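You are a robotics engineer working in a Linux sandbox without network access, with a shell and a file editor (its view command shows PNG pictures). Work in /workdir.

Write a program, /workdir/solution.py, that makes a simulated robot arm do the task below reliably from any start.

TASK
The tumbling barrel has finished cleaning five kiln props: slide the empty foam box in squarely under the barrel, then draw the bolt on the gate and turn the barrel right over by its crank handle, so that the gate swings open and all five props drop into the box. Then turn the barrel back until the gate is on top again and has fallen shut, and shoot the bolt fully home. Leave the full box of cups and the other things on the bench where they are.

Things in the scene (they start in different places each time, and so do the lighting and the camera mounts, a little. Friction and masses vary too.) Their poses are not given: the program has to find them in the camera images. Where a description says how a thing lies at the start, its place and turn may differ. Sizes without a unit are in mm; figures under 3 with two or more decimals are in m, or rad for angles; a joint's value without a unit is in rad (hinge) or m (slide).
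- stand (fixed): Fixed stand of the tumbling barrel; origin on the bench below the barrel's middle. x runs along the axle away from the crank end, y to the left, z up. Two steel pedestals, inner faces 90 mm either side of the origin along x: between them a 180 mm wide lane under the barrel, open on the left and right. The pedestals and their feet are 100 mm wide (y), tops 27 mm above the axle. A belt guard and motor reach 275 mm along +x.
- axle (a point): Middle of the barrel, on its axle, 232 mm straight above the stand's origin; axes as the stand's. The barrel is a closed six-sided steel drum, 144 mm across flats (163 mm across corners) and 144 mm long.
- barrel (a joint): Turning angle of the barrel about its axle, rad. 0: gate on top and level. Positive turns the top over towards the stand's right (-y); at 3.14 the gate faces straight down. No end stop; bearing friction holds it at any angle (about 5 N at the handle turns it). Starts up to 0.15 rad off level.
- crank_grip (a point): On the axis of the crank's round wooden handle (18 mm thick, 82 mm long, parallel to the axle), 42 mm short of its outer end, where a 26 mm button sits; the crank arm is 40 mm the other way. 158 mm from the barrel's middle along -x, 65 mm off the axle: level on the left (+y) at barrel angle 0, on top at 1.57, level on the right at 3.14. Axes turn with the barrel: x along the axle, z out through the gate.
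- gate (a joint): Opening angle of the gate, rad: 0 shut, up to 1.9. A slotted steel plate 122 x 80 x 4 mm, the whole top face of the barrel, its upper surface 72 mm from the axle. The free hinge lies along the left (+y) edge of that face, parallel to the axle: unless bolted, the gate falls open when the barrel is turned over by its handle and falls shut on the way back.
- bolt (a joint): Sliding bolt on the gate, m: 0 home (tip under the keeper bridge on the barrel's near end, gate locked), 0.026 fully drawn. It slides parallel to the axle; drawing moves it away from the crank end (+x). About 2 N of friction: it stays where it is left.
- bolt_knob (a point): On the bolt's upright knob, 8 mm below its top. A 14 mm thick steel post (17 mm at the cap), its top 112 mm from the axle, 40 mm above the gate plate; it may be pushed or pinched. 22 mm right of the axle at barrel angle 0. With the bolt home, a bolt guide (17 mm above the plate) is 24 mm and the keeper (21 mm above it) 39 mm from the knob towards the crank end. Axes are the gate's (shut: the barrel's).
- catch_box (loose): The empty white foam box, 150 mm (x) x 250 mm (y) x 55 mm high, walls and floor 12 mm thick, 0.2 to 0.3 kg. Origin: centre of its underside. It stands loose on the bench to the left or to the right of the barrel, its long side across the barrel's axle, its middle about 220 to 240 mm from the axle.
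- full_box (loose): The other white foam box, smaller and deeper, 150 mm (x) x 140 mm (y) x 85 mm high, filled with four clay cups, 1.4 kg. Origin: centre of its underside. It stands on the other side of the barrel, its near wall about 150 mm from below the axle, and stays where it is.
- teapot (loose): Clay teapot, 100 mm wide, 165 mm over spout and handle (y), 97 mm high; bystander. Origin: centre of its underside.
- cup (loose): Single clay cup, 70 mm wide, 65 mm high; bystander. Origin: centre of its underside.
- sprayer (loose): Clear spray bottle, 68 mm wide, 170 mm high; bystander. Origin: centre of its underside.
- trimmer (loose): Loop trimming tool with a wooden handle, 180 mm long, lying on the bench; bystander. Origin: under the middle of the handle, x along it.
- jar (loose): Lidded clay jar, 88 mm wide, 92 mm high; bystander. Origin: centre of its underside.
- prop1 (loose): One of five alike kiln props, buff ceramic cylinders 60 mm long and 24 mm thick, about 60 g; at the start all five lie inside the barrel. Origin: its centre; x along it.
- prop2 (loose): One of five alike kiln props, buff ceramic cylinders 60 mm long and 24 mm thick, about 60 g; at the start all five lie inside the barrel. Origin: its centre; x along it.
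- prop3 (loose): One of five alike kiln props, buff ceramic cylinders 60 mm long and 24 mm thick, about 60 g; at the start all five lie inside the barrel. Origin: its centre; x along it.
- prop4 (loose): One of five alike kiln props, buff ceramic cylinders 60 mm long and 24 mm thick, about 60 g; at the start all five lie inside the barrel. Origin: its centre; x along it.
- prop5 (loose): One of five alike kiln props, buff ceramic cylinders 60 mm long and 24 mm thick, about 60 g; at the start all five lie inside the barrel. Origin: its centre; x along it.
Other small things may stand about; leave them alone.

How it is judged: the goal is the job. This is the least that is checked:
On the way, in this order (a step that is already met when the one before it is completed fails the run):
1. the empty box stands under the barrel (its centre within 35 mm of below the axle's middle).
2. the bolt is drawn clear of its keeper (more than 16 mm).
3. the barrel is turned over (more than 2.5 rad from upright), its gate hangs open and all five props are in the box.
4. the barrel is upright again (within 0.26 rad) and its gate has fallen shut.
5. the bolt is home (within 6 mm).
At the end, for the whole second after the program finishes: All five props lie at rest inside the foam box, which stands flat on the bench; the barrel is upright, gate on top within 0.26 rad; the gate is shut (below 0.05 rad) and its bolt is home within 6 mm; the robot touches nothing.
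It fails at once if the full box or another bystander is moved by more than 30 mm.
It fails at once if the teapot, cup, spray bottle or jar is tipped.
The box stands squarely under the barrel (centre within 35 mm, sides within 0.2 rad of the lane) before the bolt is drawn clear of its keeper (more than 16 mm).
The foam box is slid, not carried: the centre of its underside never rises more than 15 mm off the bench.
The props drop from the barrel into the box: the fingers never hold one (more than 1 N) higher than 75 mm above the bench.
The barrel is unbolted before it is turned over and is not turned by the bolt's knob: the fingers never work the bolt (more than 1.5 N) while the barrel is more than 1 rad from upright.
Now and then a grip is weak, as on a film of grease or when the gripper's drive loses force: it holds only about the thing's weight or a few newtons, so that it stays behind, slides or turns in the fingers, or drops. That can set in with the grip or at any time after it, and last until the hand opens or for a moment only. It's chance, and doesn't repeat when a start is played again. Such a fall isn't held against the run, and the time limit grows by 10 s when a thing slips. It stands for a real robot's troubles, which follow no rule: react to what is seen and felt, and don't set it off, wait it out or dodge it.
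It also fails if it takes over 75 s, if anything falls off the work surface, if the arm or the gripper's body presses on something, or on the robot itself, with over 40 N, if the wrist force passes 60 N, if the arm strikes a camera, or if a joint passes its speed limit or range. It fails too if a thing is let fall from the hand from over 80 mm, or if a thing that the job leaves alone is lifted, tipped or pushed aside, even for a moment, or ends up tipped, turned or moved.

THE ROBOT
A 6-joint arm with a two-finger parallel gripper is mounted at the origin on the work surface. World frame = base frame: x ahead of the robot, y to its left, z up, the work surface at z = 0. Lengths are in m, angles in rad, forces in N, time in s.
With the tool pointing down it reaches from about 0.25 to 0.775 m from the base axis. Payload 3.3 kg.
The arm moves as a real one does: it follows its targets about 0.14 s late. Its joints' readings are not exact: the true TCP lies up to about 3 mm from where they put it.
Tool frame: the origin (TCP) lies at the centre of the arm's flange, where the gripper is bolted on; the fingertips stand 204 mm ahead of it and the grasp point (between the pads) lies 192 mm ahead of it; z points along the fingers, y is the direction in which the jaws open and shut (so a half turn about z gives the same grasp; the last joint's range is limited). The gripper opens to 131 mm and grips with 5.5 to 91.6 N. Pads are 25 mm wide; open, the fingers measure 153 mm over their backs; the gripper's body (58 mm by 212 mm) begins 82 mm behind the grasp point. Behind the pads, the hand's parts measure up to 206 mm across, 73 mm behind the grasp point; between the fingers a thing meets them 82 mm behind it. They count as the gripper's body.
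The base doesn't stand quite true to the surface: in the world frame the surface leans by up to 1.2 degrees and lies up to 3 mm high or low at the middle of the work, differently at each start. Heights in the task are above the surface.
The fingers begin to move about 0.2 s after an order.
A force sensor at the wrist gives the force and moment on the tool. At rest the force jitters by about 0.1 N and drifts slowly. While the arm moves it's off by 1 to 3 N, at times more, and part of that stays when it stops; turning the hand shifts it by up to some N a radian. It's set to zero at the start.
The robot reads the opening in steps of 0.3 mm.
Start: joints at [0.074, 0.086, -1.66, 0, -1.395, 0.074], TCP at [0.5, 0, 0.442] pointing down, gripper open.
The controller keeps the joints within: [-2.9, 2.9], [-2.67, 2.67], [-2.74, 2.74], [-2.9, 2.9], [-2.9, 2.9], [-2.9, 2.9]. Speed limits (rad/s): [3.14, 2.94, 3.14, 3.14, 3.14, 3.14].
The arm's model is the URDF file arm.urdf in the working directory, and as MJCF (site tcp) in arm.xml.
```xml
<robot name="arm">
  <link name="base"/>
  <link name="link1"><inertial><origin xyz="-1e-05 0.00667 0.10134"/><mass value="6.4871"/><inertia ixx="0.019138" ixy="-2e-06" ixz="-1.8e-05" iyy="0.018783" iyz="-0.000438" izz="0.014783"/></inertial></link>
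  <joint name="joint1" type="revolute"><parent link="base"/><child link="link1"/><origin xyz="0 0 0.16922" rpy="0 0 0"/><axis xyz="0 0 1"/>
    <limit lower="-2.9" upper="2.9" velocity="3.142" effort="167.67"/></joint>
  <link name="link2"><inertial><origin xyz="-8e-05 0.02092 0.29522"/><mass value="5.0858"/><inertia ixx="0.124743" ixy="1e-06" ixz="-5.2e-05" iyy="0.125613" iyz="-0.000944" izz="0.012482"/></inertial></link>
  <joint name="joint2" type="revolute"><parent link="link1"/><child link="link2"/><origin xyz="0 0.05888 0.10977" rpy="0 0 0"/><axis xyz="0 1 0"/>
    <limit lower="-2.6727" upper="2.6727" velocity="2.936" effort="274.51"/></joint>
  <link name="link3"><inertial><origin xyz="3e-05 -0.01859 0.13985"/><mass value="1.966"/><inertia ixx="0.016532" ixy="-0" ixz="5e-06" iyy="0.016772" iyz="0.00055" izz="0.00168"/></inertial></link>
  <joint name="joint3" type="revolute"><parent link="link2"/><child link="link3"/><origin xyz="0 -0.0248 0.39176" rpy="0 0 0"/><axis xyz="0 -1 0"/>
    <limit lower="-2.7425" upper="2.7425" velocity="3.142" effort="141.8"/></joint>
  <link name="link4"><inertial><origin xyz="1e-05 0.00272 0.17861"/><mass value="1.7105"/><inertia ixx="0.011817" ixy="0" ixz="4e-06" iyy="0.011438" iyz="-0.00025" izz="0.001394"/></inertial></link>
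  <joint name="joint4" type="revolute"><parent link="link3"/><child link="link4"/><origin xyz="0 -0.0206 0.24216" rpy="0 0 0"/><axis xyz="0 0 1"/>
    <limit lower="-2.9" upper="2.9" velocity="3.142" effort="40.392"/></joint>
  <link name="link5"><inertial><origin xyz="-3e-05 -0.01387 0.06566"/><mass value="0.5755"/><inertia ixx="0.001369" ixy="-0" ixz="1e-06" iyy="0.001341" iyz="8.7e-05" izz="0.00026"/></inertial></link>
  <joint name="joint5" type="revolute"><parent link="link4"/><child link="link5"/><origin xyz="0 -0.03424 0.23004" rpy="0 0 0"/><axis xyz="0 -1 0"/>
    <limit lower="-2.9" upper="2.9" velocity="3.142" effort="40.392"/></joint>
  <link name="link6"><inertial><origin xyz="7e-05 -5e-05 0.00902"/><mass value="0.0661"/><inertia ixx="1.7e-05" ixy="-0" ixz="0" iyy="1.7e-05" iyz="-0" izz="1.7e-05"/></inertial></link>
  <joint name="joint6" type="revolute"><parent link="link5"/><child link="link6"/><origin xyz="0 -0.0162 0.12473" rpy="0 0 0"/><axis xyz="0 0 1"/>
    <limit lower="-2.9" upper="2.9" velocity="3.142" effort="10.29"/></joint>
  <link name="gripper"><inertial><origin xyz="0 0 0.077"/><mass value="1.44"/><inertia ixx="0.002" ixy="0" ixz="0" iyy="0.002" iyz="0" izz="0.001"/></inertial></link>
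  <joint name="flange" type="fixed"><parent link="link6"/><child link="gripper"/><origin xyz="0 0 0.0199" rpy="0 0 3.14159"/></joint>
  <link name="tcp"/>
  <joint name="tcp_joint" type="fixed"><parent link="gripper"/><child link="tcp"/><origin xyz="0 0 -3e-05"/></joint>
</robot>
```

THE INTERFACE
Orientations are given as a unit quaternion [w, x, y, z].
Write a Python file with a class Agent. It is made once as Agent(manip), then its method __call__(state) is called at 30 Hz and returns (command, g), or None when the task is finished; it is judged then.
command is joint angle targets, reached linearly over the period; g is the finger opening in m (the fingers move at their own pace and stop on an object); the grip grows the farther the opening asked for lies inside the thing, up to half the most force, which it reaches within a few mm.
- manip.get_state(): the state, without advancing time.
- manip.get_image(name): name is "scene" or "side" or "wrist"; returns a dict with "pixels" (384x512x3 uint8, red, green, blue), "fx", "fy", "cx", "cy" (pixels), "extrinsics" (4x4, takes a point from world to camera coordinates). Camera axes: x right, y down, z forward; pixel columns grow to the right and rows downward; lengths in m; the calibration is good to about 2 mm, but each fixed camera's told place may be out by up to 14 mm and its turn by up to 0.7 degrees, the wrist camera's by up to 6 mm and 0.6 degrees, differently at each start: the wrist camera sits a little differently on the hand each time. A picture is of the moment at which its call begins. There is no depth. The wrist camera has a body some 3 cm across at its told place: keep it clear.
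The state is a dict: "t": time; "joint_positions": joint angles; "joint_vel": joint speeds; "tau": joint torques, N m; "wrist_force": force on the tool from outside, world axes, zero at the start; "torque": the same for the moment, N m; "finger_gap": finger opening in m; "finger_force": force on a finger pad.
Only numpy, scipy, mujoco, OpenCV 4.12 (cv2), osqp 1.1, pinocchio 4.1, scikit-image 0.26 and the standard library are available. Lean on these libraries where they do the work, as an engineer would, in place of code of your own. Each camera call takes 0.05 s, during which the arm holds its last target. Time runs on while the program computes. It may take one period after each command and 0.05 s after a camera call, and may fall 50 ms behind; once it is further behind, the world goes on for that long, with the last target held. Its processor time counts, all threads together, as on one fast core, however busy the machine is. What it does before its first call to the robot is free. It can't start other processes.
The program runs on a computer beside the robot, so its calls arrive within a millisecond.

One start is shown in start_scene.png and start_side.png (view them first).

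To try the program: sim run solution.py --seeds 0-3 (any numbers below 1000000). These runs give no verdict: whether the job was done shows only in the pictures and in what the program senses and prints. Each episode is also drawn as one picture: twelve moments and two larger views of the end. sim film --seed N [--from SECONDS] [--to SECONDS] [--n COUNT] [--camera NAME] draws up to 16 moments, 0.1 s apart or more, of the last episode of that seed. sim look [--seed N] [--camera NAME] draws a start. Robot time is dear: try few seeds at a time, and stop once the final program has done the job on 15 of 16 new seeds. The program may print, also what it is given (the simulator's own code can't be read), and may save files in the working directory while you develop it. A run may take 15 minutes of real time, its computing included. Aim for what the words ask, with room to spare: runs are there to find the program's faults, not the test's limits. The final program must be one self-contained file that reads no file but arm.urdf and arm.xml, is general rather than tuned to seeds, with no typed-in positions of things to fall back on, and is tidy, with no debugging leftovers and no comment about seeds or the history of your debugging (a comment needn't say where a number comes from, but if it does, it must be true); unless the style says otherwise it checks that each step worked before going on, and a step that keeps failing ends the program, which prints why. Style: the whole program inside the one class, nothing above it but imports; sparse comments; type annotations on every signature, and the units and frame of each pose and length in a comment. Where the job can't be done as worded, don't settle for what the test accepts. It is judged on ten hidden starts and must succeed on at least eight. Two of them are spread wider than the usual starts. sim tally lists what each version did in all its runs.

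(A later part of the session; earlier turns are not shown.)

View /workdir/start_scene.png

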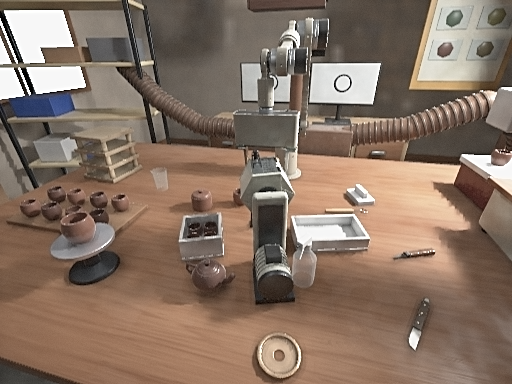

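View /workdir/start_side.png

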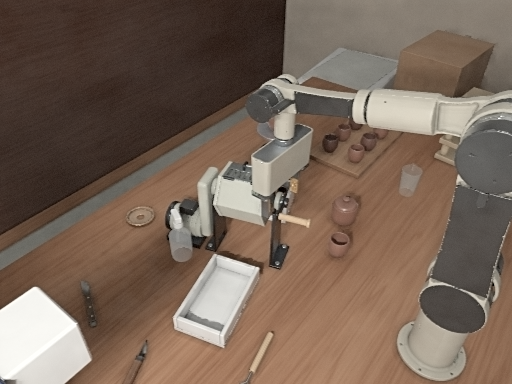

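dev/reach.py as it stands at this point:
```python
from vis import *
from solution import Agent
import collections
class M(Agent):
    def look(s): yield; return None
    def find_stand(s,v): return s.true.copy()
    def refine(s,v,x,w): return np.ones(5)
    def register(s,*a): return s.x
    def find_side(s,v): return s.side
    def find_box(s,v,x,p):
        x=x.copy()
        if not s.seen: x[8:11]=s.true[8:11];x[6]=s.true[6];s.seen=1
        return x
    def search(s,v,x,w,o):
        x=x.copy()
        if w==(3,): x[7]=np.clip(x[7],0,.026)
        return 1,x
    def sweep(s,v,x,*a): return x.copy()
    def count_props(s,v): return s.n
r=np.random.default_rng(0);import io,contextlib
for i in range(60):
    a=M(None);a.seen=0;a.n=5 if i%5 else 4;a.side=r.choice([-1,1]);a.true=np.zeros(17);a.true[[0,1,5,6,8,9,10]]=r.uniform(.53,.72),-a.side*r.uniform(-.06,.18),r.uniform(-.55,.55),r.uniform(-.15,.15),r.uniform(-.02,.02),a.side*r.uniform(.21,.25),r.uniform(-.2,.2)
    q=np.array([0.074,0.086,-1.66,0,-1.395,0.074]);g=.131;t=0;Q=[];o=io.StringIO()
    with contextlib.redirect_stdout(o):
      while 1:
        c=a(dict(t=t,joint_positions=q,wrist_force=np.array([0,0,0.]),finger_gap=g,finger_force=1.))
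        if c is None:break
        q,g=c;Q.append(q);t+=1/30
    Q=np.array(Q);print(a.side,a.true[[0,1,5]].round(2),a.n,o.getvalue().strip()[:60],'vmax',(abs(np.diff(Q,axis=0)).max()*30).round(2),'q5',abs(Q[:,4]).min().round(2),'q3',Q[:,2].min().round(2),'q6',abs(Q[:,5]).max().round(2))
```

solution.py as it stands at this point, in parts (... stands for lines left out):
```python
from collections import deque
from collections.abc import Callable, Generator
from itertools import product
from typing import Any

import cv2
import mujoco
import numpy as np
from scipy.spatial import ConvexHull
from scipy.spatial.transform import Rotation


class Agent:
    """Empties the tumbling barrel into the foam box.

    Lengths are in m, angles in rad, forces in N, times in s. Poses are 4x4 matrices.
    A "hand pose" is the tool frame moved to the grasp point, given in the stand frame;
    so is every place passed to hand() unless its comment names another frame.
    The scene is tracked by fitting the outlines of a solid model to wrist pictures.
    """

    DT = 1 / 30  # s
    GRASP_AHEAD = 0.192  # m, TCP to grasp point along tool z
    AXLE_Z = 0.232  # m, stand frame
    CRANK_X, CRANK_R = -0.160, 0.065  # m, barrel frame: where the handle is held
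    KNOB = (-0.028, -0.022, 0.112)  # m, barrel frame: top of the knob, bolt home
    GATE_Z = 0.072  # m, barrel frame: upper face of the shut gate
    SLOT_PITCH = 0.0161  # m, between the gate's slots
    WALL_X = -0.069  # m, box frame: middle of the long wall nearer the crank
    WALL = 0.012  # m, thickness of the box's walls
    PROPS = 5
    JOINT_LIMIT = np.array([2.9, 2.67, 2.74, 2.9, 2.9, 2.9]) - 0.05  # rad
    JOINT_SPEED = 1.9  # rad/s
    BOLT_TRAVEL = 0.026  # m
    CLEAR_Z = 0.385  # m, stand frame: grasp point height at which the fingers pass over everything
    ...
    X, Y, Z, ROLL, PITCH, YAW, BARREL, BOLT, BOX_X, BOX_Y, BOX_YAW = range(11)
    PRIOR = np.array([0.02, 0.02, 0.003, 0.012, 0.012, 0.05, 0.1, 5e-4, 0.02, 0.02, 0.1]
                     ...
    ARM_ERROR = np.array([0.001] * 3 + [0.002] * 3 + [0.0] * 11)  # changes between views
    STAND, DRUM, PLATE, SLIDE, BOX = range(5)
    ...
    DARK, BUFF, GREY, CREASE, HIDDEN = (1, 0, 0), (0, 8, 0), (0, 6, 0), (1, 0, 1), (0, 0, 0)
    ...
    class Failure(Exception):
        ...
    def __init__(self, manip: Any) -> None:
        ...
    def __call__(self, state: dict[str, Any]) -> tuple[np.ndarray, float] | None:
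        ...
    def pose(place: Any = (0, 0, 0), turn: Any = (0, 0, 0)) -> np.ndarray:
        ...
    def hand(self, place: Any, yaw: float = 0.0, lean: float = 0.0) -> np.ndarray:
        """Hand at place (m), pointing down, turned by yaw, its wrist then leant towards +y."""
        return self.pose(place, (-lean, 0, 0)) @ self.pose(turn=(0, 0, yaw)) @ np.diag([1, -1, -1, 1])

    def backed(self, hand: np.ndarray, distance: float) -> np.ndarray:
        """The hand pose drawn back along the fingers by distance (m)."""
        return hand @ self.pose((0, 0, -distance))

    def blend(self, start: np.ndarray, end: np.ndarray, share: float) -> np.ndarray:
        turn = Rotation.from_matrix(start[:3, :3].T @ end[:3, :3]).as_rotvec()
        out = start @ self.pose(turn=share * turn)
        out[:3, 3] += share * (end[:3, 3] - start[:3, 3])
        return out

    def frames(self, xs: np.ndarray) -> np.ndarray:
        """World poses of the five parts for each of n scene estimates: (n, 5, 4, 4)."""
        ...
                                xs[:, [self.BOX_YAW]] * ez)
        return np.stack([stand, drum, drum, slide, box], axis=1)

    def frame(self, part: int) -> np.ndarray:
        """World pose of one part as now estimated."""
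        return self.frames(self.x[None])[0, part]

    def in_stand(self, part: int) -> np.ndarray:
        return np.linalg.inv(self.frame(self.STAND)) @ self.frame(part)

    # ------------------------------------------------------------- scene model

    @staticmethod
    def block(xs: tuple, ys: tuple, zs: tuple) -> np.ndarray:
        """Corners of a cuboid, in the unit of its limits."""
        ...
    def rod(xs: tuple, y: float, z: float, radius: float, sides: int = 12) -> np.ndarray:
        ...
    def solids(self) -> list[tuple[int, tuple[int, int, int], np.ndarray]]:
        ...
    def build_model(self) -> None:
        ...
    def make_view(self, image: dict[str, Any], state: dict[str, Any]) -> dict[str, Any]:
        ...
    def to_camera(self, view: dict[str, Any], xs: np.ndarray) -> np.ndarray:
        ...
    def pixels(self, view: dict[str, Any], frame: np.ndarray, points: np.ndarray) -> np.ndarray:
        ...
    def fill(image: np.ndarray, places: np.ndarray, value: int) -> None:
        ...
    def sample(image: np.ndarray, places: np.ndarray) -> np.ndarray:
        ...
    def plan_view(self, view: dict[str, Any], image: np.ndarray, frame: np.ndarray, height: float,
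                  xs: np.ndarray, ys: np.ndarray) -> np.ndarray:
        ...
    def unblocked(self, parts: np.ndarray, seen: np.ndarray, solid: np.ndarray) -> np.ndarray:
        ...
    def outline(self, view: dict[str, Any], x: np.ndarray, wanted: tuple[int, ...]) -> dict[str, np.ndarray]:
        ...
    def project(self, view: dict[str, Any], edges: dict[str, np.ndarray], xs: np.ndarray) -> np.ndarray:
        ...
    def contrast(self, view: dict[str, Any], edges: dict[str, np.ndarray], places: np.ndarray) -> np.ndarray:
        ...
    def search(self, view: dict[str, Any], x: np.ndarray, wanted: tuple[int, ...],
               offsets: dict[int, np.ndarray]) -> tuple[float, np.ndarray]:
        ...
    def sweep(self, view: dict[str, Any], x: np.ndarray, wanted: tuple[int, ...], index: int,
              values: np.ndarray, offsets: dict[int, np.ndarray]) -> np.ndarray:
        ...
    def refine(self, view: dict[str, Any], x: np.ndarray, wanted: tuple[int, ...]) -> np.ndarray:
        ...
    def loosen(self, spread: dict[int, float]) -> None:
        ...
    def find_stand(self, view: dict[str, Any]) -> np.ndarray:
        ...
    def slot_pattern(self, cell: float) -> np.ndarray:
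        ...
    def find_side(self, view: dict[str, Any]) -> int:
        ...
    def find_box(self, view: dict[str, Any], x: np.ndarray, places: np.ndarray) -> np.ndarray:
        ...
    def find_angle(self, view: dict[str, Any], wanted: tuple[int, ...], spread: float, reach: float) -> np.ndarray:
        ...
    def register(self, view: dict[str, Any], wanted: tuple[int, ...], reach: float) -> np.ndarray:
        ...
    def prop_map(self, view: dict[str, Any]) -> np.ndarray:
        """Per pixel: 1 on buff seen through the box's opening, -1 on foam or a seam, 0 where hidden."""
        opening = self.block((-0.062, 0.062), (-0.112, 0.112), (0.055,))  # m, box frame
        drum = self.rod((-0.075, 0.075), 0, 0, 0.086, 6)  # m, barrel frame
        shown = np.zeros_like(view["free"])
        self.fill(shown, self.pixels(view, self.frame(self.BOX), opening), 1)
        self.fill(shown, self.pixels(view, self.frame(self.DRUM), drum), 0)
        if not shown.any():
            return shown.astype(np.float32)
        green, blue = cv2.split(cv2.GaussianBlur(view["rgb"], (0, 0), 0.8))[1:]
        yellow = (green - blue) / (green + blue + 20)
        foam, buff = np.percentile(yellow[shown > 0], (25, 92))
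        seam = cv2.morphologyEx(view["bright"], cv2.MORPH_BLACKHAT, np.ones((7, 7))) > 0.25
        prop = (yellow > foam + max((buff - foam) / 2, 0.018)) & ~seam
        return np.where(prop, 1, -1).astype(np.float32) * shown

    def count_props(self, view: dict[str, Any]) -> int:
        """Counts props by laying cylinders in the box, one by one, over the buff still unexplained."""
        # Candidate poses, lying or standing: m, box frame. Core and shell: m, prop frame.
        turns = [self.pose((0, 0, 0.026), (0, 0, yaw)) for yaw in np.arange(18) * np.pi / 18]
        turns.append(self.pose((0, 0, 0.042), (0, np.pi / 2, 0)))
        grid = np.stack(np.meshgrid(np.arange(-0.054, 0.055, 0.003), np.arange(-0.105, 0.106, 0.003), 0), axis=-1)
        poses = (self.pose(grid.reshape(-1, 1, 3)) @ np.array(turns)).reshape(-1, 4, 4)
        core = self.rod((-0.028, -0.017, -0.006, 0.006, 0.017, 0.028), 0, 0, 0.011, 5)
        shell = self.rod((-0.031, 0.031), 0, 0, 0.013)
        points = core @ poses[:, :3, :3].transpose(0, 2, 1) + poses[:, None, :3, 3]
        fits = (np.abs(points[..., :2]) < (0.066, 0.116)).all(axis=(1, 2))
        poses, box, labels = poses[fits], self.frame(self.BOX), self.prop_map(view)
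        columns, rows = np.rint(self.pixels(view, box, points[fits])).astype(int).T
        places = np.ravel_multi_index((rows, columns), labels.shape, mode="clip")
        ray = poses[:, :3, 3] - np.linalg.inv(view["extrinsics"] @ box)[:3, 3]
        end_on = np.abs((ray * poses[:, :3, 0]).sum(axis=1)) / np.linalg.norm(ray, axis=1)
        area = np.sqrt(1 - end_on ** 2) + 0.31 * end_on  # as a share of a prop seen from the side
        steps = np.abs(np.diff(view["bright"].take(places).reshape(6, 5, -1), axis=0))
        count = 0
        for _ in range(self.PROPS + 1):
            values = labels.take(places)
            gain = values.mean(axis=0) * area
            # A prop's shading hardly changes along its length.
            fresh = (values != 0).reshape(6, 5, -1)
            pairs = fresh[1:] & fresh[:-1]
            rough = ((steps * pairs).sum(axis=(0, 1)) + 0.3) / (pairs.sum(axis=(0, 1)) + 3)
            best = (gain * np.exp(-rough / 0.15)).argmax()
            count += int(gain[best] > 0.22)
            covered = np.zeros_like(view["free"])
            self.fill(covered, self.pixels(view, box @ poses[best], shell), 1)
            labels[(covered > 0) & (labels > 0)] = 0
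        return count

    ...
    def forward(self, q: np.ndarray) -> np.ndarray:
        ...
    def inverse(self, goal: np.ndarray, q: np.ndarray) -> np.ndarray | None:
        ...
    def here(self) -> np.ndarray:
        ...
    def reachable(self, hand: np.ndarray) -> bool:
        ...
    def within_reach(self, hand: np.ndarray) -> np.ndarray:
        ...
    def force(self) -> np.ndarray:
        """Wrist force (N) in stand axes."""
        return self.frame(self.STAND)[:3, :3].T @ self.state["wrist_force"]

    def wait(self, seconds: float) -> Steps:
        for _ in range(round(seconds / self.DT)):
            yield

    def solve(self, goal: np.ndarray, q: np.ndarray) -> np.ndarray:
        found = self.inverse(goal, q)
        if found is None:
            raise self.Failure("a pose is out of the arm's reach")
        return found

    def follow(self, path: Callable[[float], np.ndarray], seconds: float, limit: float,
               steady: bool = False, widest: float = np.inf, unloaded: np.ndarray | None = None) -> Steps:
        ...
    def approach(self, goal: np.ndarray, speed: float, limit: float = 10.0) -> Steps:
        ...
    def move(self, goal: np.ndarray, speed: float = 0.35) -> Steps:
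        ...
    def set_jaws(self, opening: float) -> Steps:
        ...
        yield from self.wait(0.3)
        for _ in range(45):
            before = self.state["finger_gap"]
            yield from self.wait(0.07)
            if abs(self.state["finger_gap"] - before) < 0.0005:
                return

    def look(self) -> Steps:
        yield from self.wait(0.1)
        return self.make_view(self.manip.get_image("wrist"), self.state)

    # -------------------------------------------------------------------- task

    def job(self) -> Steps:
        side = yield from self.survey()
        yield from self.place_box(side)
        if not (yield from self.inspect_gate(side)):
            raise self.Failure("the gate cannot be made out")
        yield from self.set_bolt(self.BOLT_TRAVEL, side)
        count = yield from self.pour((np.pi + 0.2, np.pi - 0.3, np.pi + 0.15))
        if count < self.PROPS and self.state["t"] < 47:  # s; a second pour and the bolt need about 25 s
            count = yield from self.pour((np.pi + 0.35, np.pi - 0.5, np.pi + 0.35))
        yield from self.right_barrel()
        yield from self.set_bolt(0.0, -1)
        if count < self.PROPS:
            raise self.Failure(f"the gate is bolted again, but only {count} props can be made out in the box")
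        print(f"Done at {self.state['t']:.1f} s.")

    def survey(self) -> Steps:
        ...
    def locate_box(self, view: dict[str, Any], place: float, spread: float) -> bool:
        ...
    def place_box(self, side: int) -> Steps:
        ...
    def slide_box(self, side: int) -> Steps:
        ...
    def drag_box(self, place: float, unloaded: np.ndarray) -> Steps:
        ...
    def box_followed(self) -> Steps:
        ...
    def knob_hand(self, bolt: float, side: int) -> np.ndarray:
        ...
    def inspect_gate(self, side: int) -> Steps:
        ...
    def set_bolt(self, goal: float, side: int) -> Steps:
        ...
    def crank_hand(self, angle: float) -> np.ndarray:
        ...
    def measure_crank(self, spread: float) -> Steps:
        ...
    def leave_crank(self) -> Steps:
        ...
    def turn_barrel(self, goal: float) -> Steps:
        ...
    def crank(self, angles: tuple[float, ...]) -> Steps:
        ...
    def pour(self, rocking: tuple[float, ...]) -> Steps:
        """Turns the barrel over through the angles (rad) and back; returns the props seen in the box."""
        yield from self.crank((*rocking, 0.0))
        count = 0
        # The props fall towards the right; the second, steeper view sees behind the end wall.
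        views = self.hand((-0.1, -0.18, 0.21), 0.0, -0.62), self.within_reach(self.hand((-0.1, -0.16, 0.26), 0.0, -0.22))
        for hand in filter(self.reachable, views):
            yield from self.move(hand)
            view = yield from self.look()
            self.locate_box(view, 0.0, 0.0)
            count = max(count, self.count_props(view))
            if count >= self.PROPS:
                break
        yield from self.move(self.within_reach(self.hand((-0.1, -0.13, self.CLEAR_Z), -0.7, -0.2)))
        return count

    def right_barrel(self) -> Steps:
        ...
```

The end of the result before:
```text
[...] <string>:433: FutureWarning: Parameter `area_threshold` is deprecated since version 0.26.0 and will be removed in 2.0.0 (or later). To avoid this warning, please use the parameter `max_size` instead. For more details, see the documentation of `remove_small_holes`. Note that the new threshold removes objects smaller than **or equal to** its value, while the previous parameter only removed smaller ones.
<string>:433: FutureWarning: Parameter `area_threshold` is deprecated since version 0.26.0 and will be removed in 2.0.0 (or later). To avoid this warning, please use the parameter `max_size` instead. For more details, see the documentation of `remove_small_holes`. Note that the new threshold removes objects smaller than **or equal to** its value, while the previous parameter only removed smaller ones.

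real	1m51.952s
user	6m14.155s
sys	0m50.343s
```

```bash
cd /workdir; python - <<'E'
s=open('/workdir/solution.py').read()
def R(a,b):
    global s
    assert a in s,a
    s=s.replace(a,b)
R("from scipy.spatial.transform import Rotation\n","from scipy.spatial.transform import Rotation\nfrom skimage.morphology import remove_small_holes\n")
R("        return np.where(prop, 1, -1)","        prop = remove_small_holes(prop, max_size=130)  # the props' bores\n        return np.where(prop, 1, -1)")
R("rough / 0.15","rough / 0.3")
a=s.index("        count = 0\n        # The props fall");b=s.index("        yield from self.move(self.within_reach(self.hand((-0.1, -0.13,")
s=s[:a]+'''        # The props fall towards the right. The steep view sees behind the end wall, the slanting one further in.
        steep, slanting = self.hand((-0.1, -0.16, 0.26), 0.0, -0.22), self.hand((-0.1, -0.18, 0.21), 0.0, -0.62)
        yield from self.move(self.within_reach(steep), 0.25)
        view = yield from self.look()
        self.locate_box(view, 0.0, 0.0)
        count = self.count_props(view)
        if count < self.PROPS and self.reachable(slanting):
            yield from self.move(slanting)
            count = max(count, self.count_props((yield from self.look())))
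'''+s[b:]
R('self.state["t"] < 47:  # s; a second pour and the bolt need about 25 s','self.state["t"] < 46:  # s; a second pour and the bolt need about 27 s')
R("    def blend(self, start: np.ndarray, end: np.ndarray, share: float) -> np.ndarray:\n",'    def blend(self, start: np.ndarray, end: np.ndarray, share: float) -> np.ndarray:\n        """The pose a share of the way between two poses given in the same frame."""\n')
R("    def in_stand(self, part: int) -> np.ndarray:\n",'    def in_stand(self, part: int) -> np.ndarray:\n        """Pose of one part in the stand frame."""\n')
R("    def solve(self, goal: np.ndarray, q: np.ndarray) -> np.ndarray:\n",'    def solve(self, goal: np.ndarray, q: np.ndarray) -> np.ndarray:\n        """Like inverse, but a world pose out of reach ends the job."""\n')
R("    def look(self) -> Steps:\n",'    def look(self) -> Steps:\n        """Lets the arm settle and returns a wrist view."""\n')
R('''    so is every place passed to hand() unless its comment names another frame.
''','''    so is every place passed to hand() unless its comment names another frame. Shifts
    multiplied onto a hand pose from the left are in the stand frame too; jaw openings are in m.
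''')
open('/workdir/solution.py','w').write(s)
E
awk 'length>120' solution.py; python -W error -c "import solution; solution.Agent(None)"; python dev/reach.py 2>&1 | grep -v "Done\|bolted again" | head; sed -n '/def place_box/,$p' solution.py; grep -h "view.* match" data/r_*.txt | awk '{print}' | cut -c1-46 | grep "view0\|view2 \|view5 " | sort -k2,2 -s
```

```text
1 [ 0.72 -0.17  0.  ] 5 Stopped at 18.4 s: a pose is out of the arm's reach vmax 1.83 q5 1.07 q3 -1.66 q6 1.85
    def place_box(self, side: int) -> Steps:
        """Slides the box in by its long wall until it is seen to stand under the barrel."""
        yaw = side * np.pi / 2
        tolerance = (0.008, 0.015, 0.08)  # m, m, rad, stand frame
        for _ in range(5):
            yield from self.slide_box(side)
            outer = side * (max(side * self.x[self.BOX_Y], 0) + 0.11)
            for hand in (self.hand((-0.05, outer, 0.13), yaw, side * 0.55),
                         self.hand((-0.08, side * 0.19, 0.24), yaw, side * 0.3)):
                yield from self.move(self.within_reach(hand))
                if self.locate_box((yield from self.look()), side * 0.128, 0.128):
                    break
            else:
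                raise self.Failure("the box cannot be found again")
            if (np.abs(self.x[[self.BOX_X, self.BOX_Y, self.BOX_YAW]]) < tolerance).all():
                yield from self.move(self.within_reach(self.hand((-0.1, side * 0.16, self.CLEAR_Z), yaw)))
                return
        raise self.Failure("the box will not go squarely under the barrel")

    def slide_box(self, side: int) -> Steps:
        """One go: pinches the wall, squares the box to the lane, slides it in and lets go."""
        # along, hold: m, box frame; above, stop: m, stand frame.
        # The hand leans outwards to clear the barrel; out of reach so, it stands upright and goes part way.
        yaw, above = side * np.pi / 2, self.pose((0, side * 0.015, 0.085))
        for along, lean, stop in ((0.085, 0.3, 0.0), (0.085, 0.0, 0.06), (0.04, 0.0, 0.105)):
            hold = self.hand((self.WALL_X, side * along, 0.04), yaw, side * lean)
            if self.reachable(self.pose((0, side * 0.01, 0)) @ above @ self.in_stand(self.BOX) @ hold):
                break
        if side * (self.in_stand(self.BOX) @ hold)[1, 3] < 0.075:
            raise self.Failure("the box is too far under the barrel to be gripped")
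        self.opening = 0.045
        if self.here()[2, 3] > 0.3:
            place = (self.in_stand(self.BOX) @ hold)[:2, 3]
            yield from self.move(self.within_reach(self.hand((*place, self.CLEAR_Z), yaw)))
        yield from self.move(above @ self.in_stand(self.BOX) @ hold)
        view = yield from self.look()
        self.loosen({self.BOX_X: 0.004, self.BOX_Y: 0.003})
        near = np.linspace(-0.006, 0.006, 13)  # m, stand frame
        x = self.search(view, self.x, (self.BOX,), {self.BOX_X: 2 * near, self.BOX_Y: near})[1]
        if self.refine(view, x, (self.BOX,))[self.BOX] < 0.42:
            return
        if (yield from self.approach(self.in_stand(self.BOX) @ hold, 0.12)):
            yield from self.wait(0.1)
            unloaded = self.force()
            yield from self.set_jaws(self.WALL - 0.0003)
            yield from self.move(self.pose((0, 0, 0.0008)) @ self.here())  # the arm sags a little as it sets off
            # The box must be square before its leading end comes between the pedestals: m, stand y.
            distance = side * self.x[self.BOX_Y]
            square = side * max(distance - 0.03, min(distance + 0.005, 0.195))
            if (abs(self.state["finger_gap"] - self.WALL) < 0.003 and (yield from self.drag_box(square, unloaded))
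                    and (yield from self.box_followed())):
                yield from self.drag_box(side * stop, unloaded)
        yield from self.set_jaws(0.035)
        yield from self.move(self.backed(self.here(), 0.05))

    def drag_box(self, place: float, unloaded: np.ndarray) -> Steps:
        """Slides the pinched box to a place (m, stand y) on the lane's centre line."""
        start, goal = self.in_stand(self.BOX), self.pose((0, place, 0))
        hold = np.linalg.inv(start) @ self.here()
        seconds = 0.6 + np.linalg.norm(goal[:3, 3] - start[:3, 3]) / 0.1 + 3 * abs(self.x[self.BOX_YAW])
        arrived = yield from self.follow(lambda share: self.blend(start, goal, share) @ hold, seconds, 24.0,
                                         widest=self.WALL + 0.003, unloaded=unloaded)
        box = self.here() @ np.linalg.inv(hold)
        self.x[[self.BOX_X, self.BOX_Y, self.BOX_YAW]] = box[0, 3], box[1, 3], np.arctan2(box[1, 0], box[0, 0])
        return arrived

    def box_followed(self) -> Steps:
        """Whether the box's end wall is seen where the hand should have brought it."""
        view = yield from self.look()
        x = self.search(view, self.x, (self.BOX,), {self.BOX_Y: np.arange(-0.04, 0.041, 0.001),
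                                                    self.BOX_YAW: np.arange(-0.2, 0.21, 0.01)})[1]
        slip = np.abs(x - self.x)
        return slip[self.BOX_Y] < 0.009 and slip[self.BOX_YAW] < 0.05

    def knob_hand(self, bolt: float, side: int) -> np.ndarray:
        """Hand pose with the jaws either side of the knob along the axle, for a bolt travel (m)."""
        place = np.add(self.KNOB, (bolt, 0, -0.002))  # m, barrel frame
        return self.in_stand(self.DRUM) @ self.hand(place, side * np.pi / 2)

    def inspect_gate(self, side: int) -> Steps:
        """Measures barrel angle and bolt from above the knob; returns whether the gate is seen shut."""
        self.opening = 0.036
        for aside in (0.025, 0.045):  # m, stand y
            bolt = self.x[self.BOLT]
            yield from self.move(self.within_reach(self.pose((0, -side * aside, 0.04)) @ self.knob_hand(bolt, side)))
            view = yield from self.look()
            self.loosen({self.BARREL: 0.05, self.BOLT: 0.005})
            x = self.find_angle(view, (self.DRUM, self.PLATE), 0.3, 0.006)
            x = self.search(view, x, (self.SLIDE,), {self.BOLT: np.arange(-0.002, 0.0285, 0.0005) - bolt})[1]
            self.x[[self.BARREL, self.BOLT]] = x[[self.BARREL, self.BOLT]]
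            match = self.refine(view, x, (self.DRUM, self.PLATE, self.SLIDE))
            if match[self.SLIDE] < 0.45:  # the knob is not clearly seen: keep what was felt
                self.x[self.BOLT] = bolt
            if match[self.PLATE] > 0.5:
                return True
        return False

    def set_bolt(self, goal: float, side: int) -> Steps:
        """Pushes the bolt against its stop at goal (m) and checks that it is there."""
        way = 1 if goal > 0 else -1
        play = 0.005  # m, between the knob and either pad
        for _ in range(3):
            start = np.clip(self.x[self.BOLT], 0, self.BOLT_TRAVEL)
            if (yield from self.approach(self.knob_hand(start, side), 0.08)):
                self.opening = 0.023
                near, past = (self.knob_hand(goal + way * beyond, side) for beyond in (0.001, 0.012))
                if (yield from self.approach(near, 0.03, 8.0)):
                    yield from self.follow(lambda share: self.blend(near, past, share), 1.3, 5.0, steady=True)
                self.x[self.BOLT] = self.here()[0, 3] - self.KNOB[0] - way * play
                self.opening = 0.036
                yield from self.move(self.pose((-way * 0.003, 0, 0)) @ self.here())
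            if not (yield from self.inspect_gate(side)):
                raise self.Failure("the gate is not seen shut")
            if abs(self.x[self.BOLT] - goal) < 0.003:
                return
        raise self.Failure("the bolt will not " + ("draw" if goal else "go home"))

    def crank_hand(self, angle: float) -> np.ndarray:
        """Hand pose with the handle between the pads at a barrel angle (rad).

        The hand leans with the crank so that a pad's face pushes the handle round, and reaches
        deeper either side of the top so that the handle rolls along the pad without jamming.
        """
        handle = (self.CRANK_X, self.CRANK_R * np.cos(angle), self.AXLE_Z + self.CRANK_R * np.sin(angle))
        depth = 0.016 - 0.013 * np.sin(angle)  # m, tool z: how far the grasp point reaches past the handle
        return self.backed(self.hand(handle, 0.0, (np.pi / 2 - angle) / 2) @ self.pose(turn=(0, self.pitch, 0)), -depth)

    def measure_crank(self, spread: float) -> Steps:
        """Checks the crank's place in a picture, and its angle if that may be out by spread (rad)."""
        view = yield from self.look()
        near = np.linspace(-0.0075, 0.0075, 11)  # m, world frame
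        x = self.search(view, self.x, (self.STAND,), {self.X: near, self.Y: near, self.Z: near[::2]})[1]
        self.refine(view, x, (self.STAND,))
        if spread:
            self.loosen({self.BARREL: 0.05})
            self.x[self.BARREL] = self.find_angle(view, (self.DRUM,), spread, 0.0015)[self.BARREL]

    def leave_crank(self) -> Steps:
        yield from self.set_jaws(0.05)
        yield from self.move(self.backed(self.here(), 0.065))
        self.on_crank = False

    def turn_barrel(self, goal: float) -> Steps:
        """Cranks the barrel to goal (rad), taking hold of the handle again whenever it is lost."""
        for attempt in range(4):
            if not self.on_crank:
                self.opening = 0.05
                yield from self.move(self.backed(self.crank_hand(self.x[self.BARREL]), 0.065))
                yield from self.measure_crank(0.6 if attempt else 0.0)
                if attempt and abs(self.x[self.BARREL] - goal) < 0.08:
                    return
                self.on_crank = yield from self.approach(self.crank_hand(self.x[self.BARREL]), 0.1)
                if self.on_crank:
                    yield from self.set_jaws(0.0195)  # the handle must be free to turn in the jaws
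            if self.on_crank:
                start = self.x[self.BARREL]
                turned = yield from self.follow(lambda share: self.crank_hand(start + share * (goal - start)),
                                                0.4 + abs(goal - start) / 0.9, 28.0, widest=0.028)
                self.x[self.BARREL] = np.pi / 2 - 2 * np.arcsin(self.here()[2, 1])
                if turned and max(self.pad_forces) > 0.3:
                    return
            yield from self.leave_crank()
        raise self.Failure("the barrel will not turn by its handle")

    def crank(self, angles: tuple[float, ...]) -> Steps:
        """Goes to the crank, turns the barrel through the angles (rad) and comes away above it."""
        for pitch in (0.0, 0.2, 0.4):
            self.pitch = pitch
            if all(self.reachable(self.backed(self.crank_hand(end), 0.07)) for end in (-0.2, np.pi + 0.35)):
                break
        self.opening = 0.05
        yield from self.move(self.hand((self.CRANK_X, 0.05, self.CLEAR_Z), 0.0, 0.2))
        for angle in angles:
            yield from self.turn_barrel(angle)
        if self.on_crank:
            yield from self.leave_crank()
        yield from self.move(self.hand((self.CRANK_X, 0.04, 0.36), 0.0, 0.2))

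    def pour(self, rocking: tuple[float, ...]) -> Steps:
        """Turns the barrel over through the angles (rad) and back; returns the props seen in the box."""
        yield from self.crank((*rocking, 0.0))
        # The props fall towards the right. The steep view sees behind the end wall, the slanting one further in.
        steep, slanting = self.hand((-0.1, -0.16, 0.26), 0.0, -0.22), self.hand((-0.1, -0.18, 0.21), 0.0, -0.62)
        yield from self.move(self.within_reach(steep), 0.25)
        view = yield from self.look()
        self.locate_box(view, 0.0, 0.0)
        count = self.count_props(view)
        if count < self.PROPS and self.reachable(slanting):
            yield from self.move(slanting)
            count = max(count, self.count_props((yield from self.look())))
        yield from self.move(self.within_reach(self.hand((-0.1, -0.13, self.CLEAR_Z), -0.7, -0.2)))
        return count

    def right_barrel(self) -> Steps:
        """Makes sure that the barrel is upright with its gate shut."""
        for attempt in range(3):
            if attempt:
                yield from self.crank((0.0,))
                yield from self.move(self.hand((self.CRANK_X, 0.0, self.CLEAR_Z)))
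            if (yield from self.inspect_gate(-1)) and abs(self.x[self.BARREL]) < 0.15:
                return
        raise self.Failure("the barrel is not upright with its gate shut")
  1.6 view0 match [0.66 0.78 0.89 0.79 0.  ] x
  1.6 view0 match [0.76 0.79 0.96 1.   0.  ] x
  1.6 view0 match [0.79 0.79 0.93 0.79 0.  ] x
  1.6 view0 match [0.53 0.79 0.93 0.93 0.  ] x
  1.6 view0 match [0.56 0.74 0.93 0.86 0.  ] x
  1.6 view0 match [0.67 0.73 0.91 0.86 0.  ] x
  6.6 view2 match [0.   0.   0.   0.   0.91] x
  6.5 view2 match [0.   0.   0.   0.   0.79] x
  7.0 view2 match [0.   0.   0.   0.   0.88] x
  6.5 view2 match [0.   0.   0.   0.   0.86] x
  6.8 view2 match [0.   0.   0.   0.   0.94] x
  6.7 view2 match [0.   0.   0.   0.   0.84] x
 17.5 view5 match [0.   0.71 0.88 0.64 0.  ] x
 17.1 view5 match [0.   0.7  0.88 0.79 0.  ] x
 17.6 view5 match [0.   0.69 0.93 0.79 0.  ] x
 17.3 view5 match [0.   0.74 0.93 0.54 0.  ] x
 17.5 view5 match [0.   0.65 0.9  0.79 0.  ] x
 17.4 view5 match [0.   0.68 0.9  0.89 0.  ] x
```

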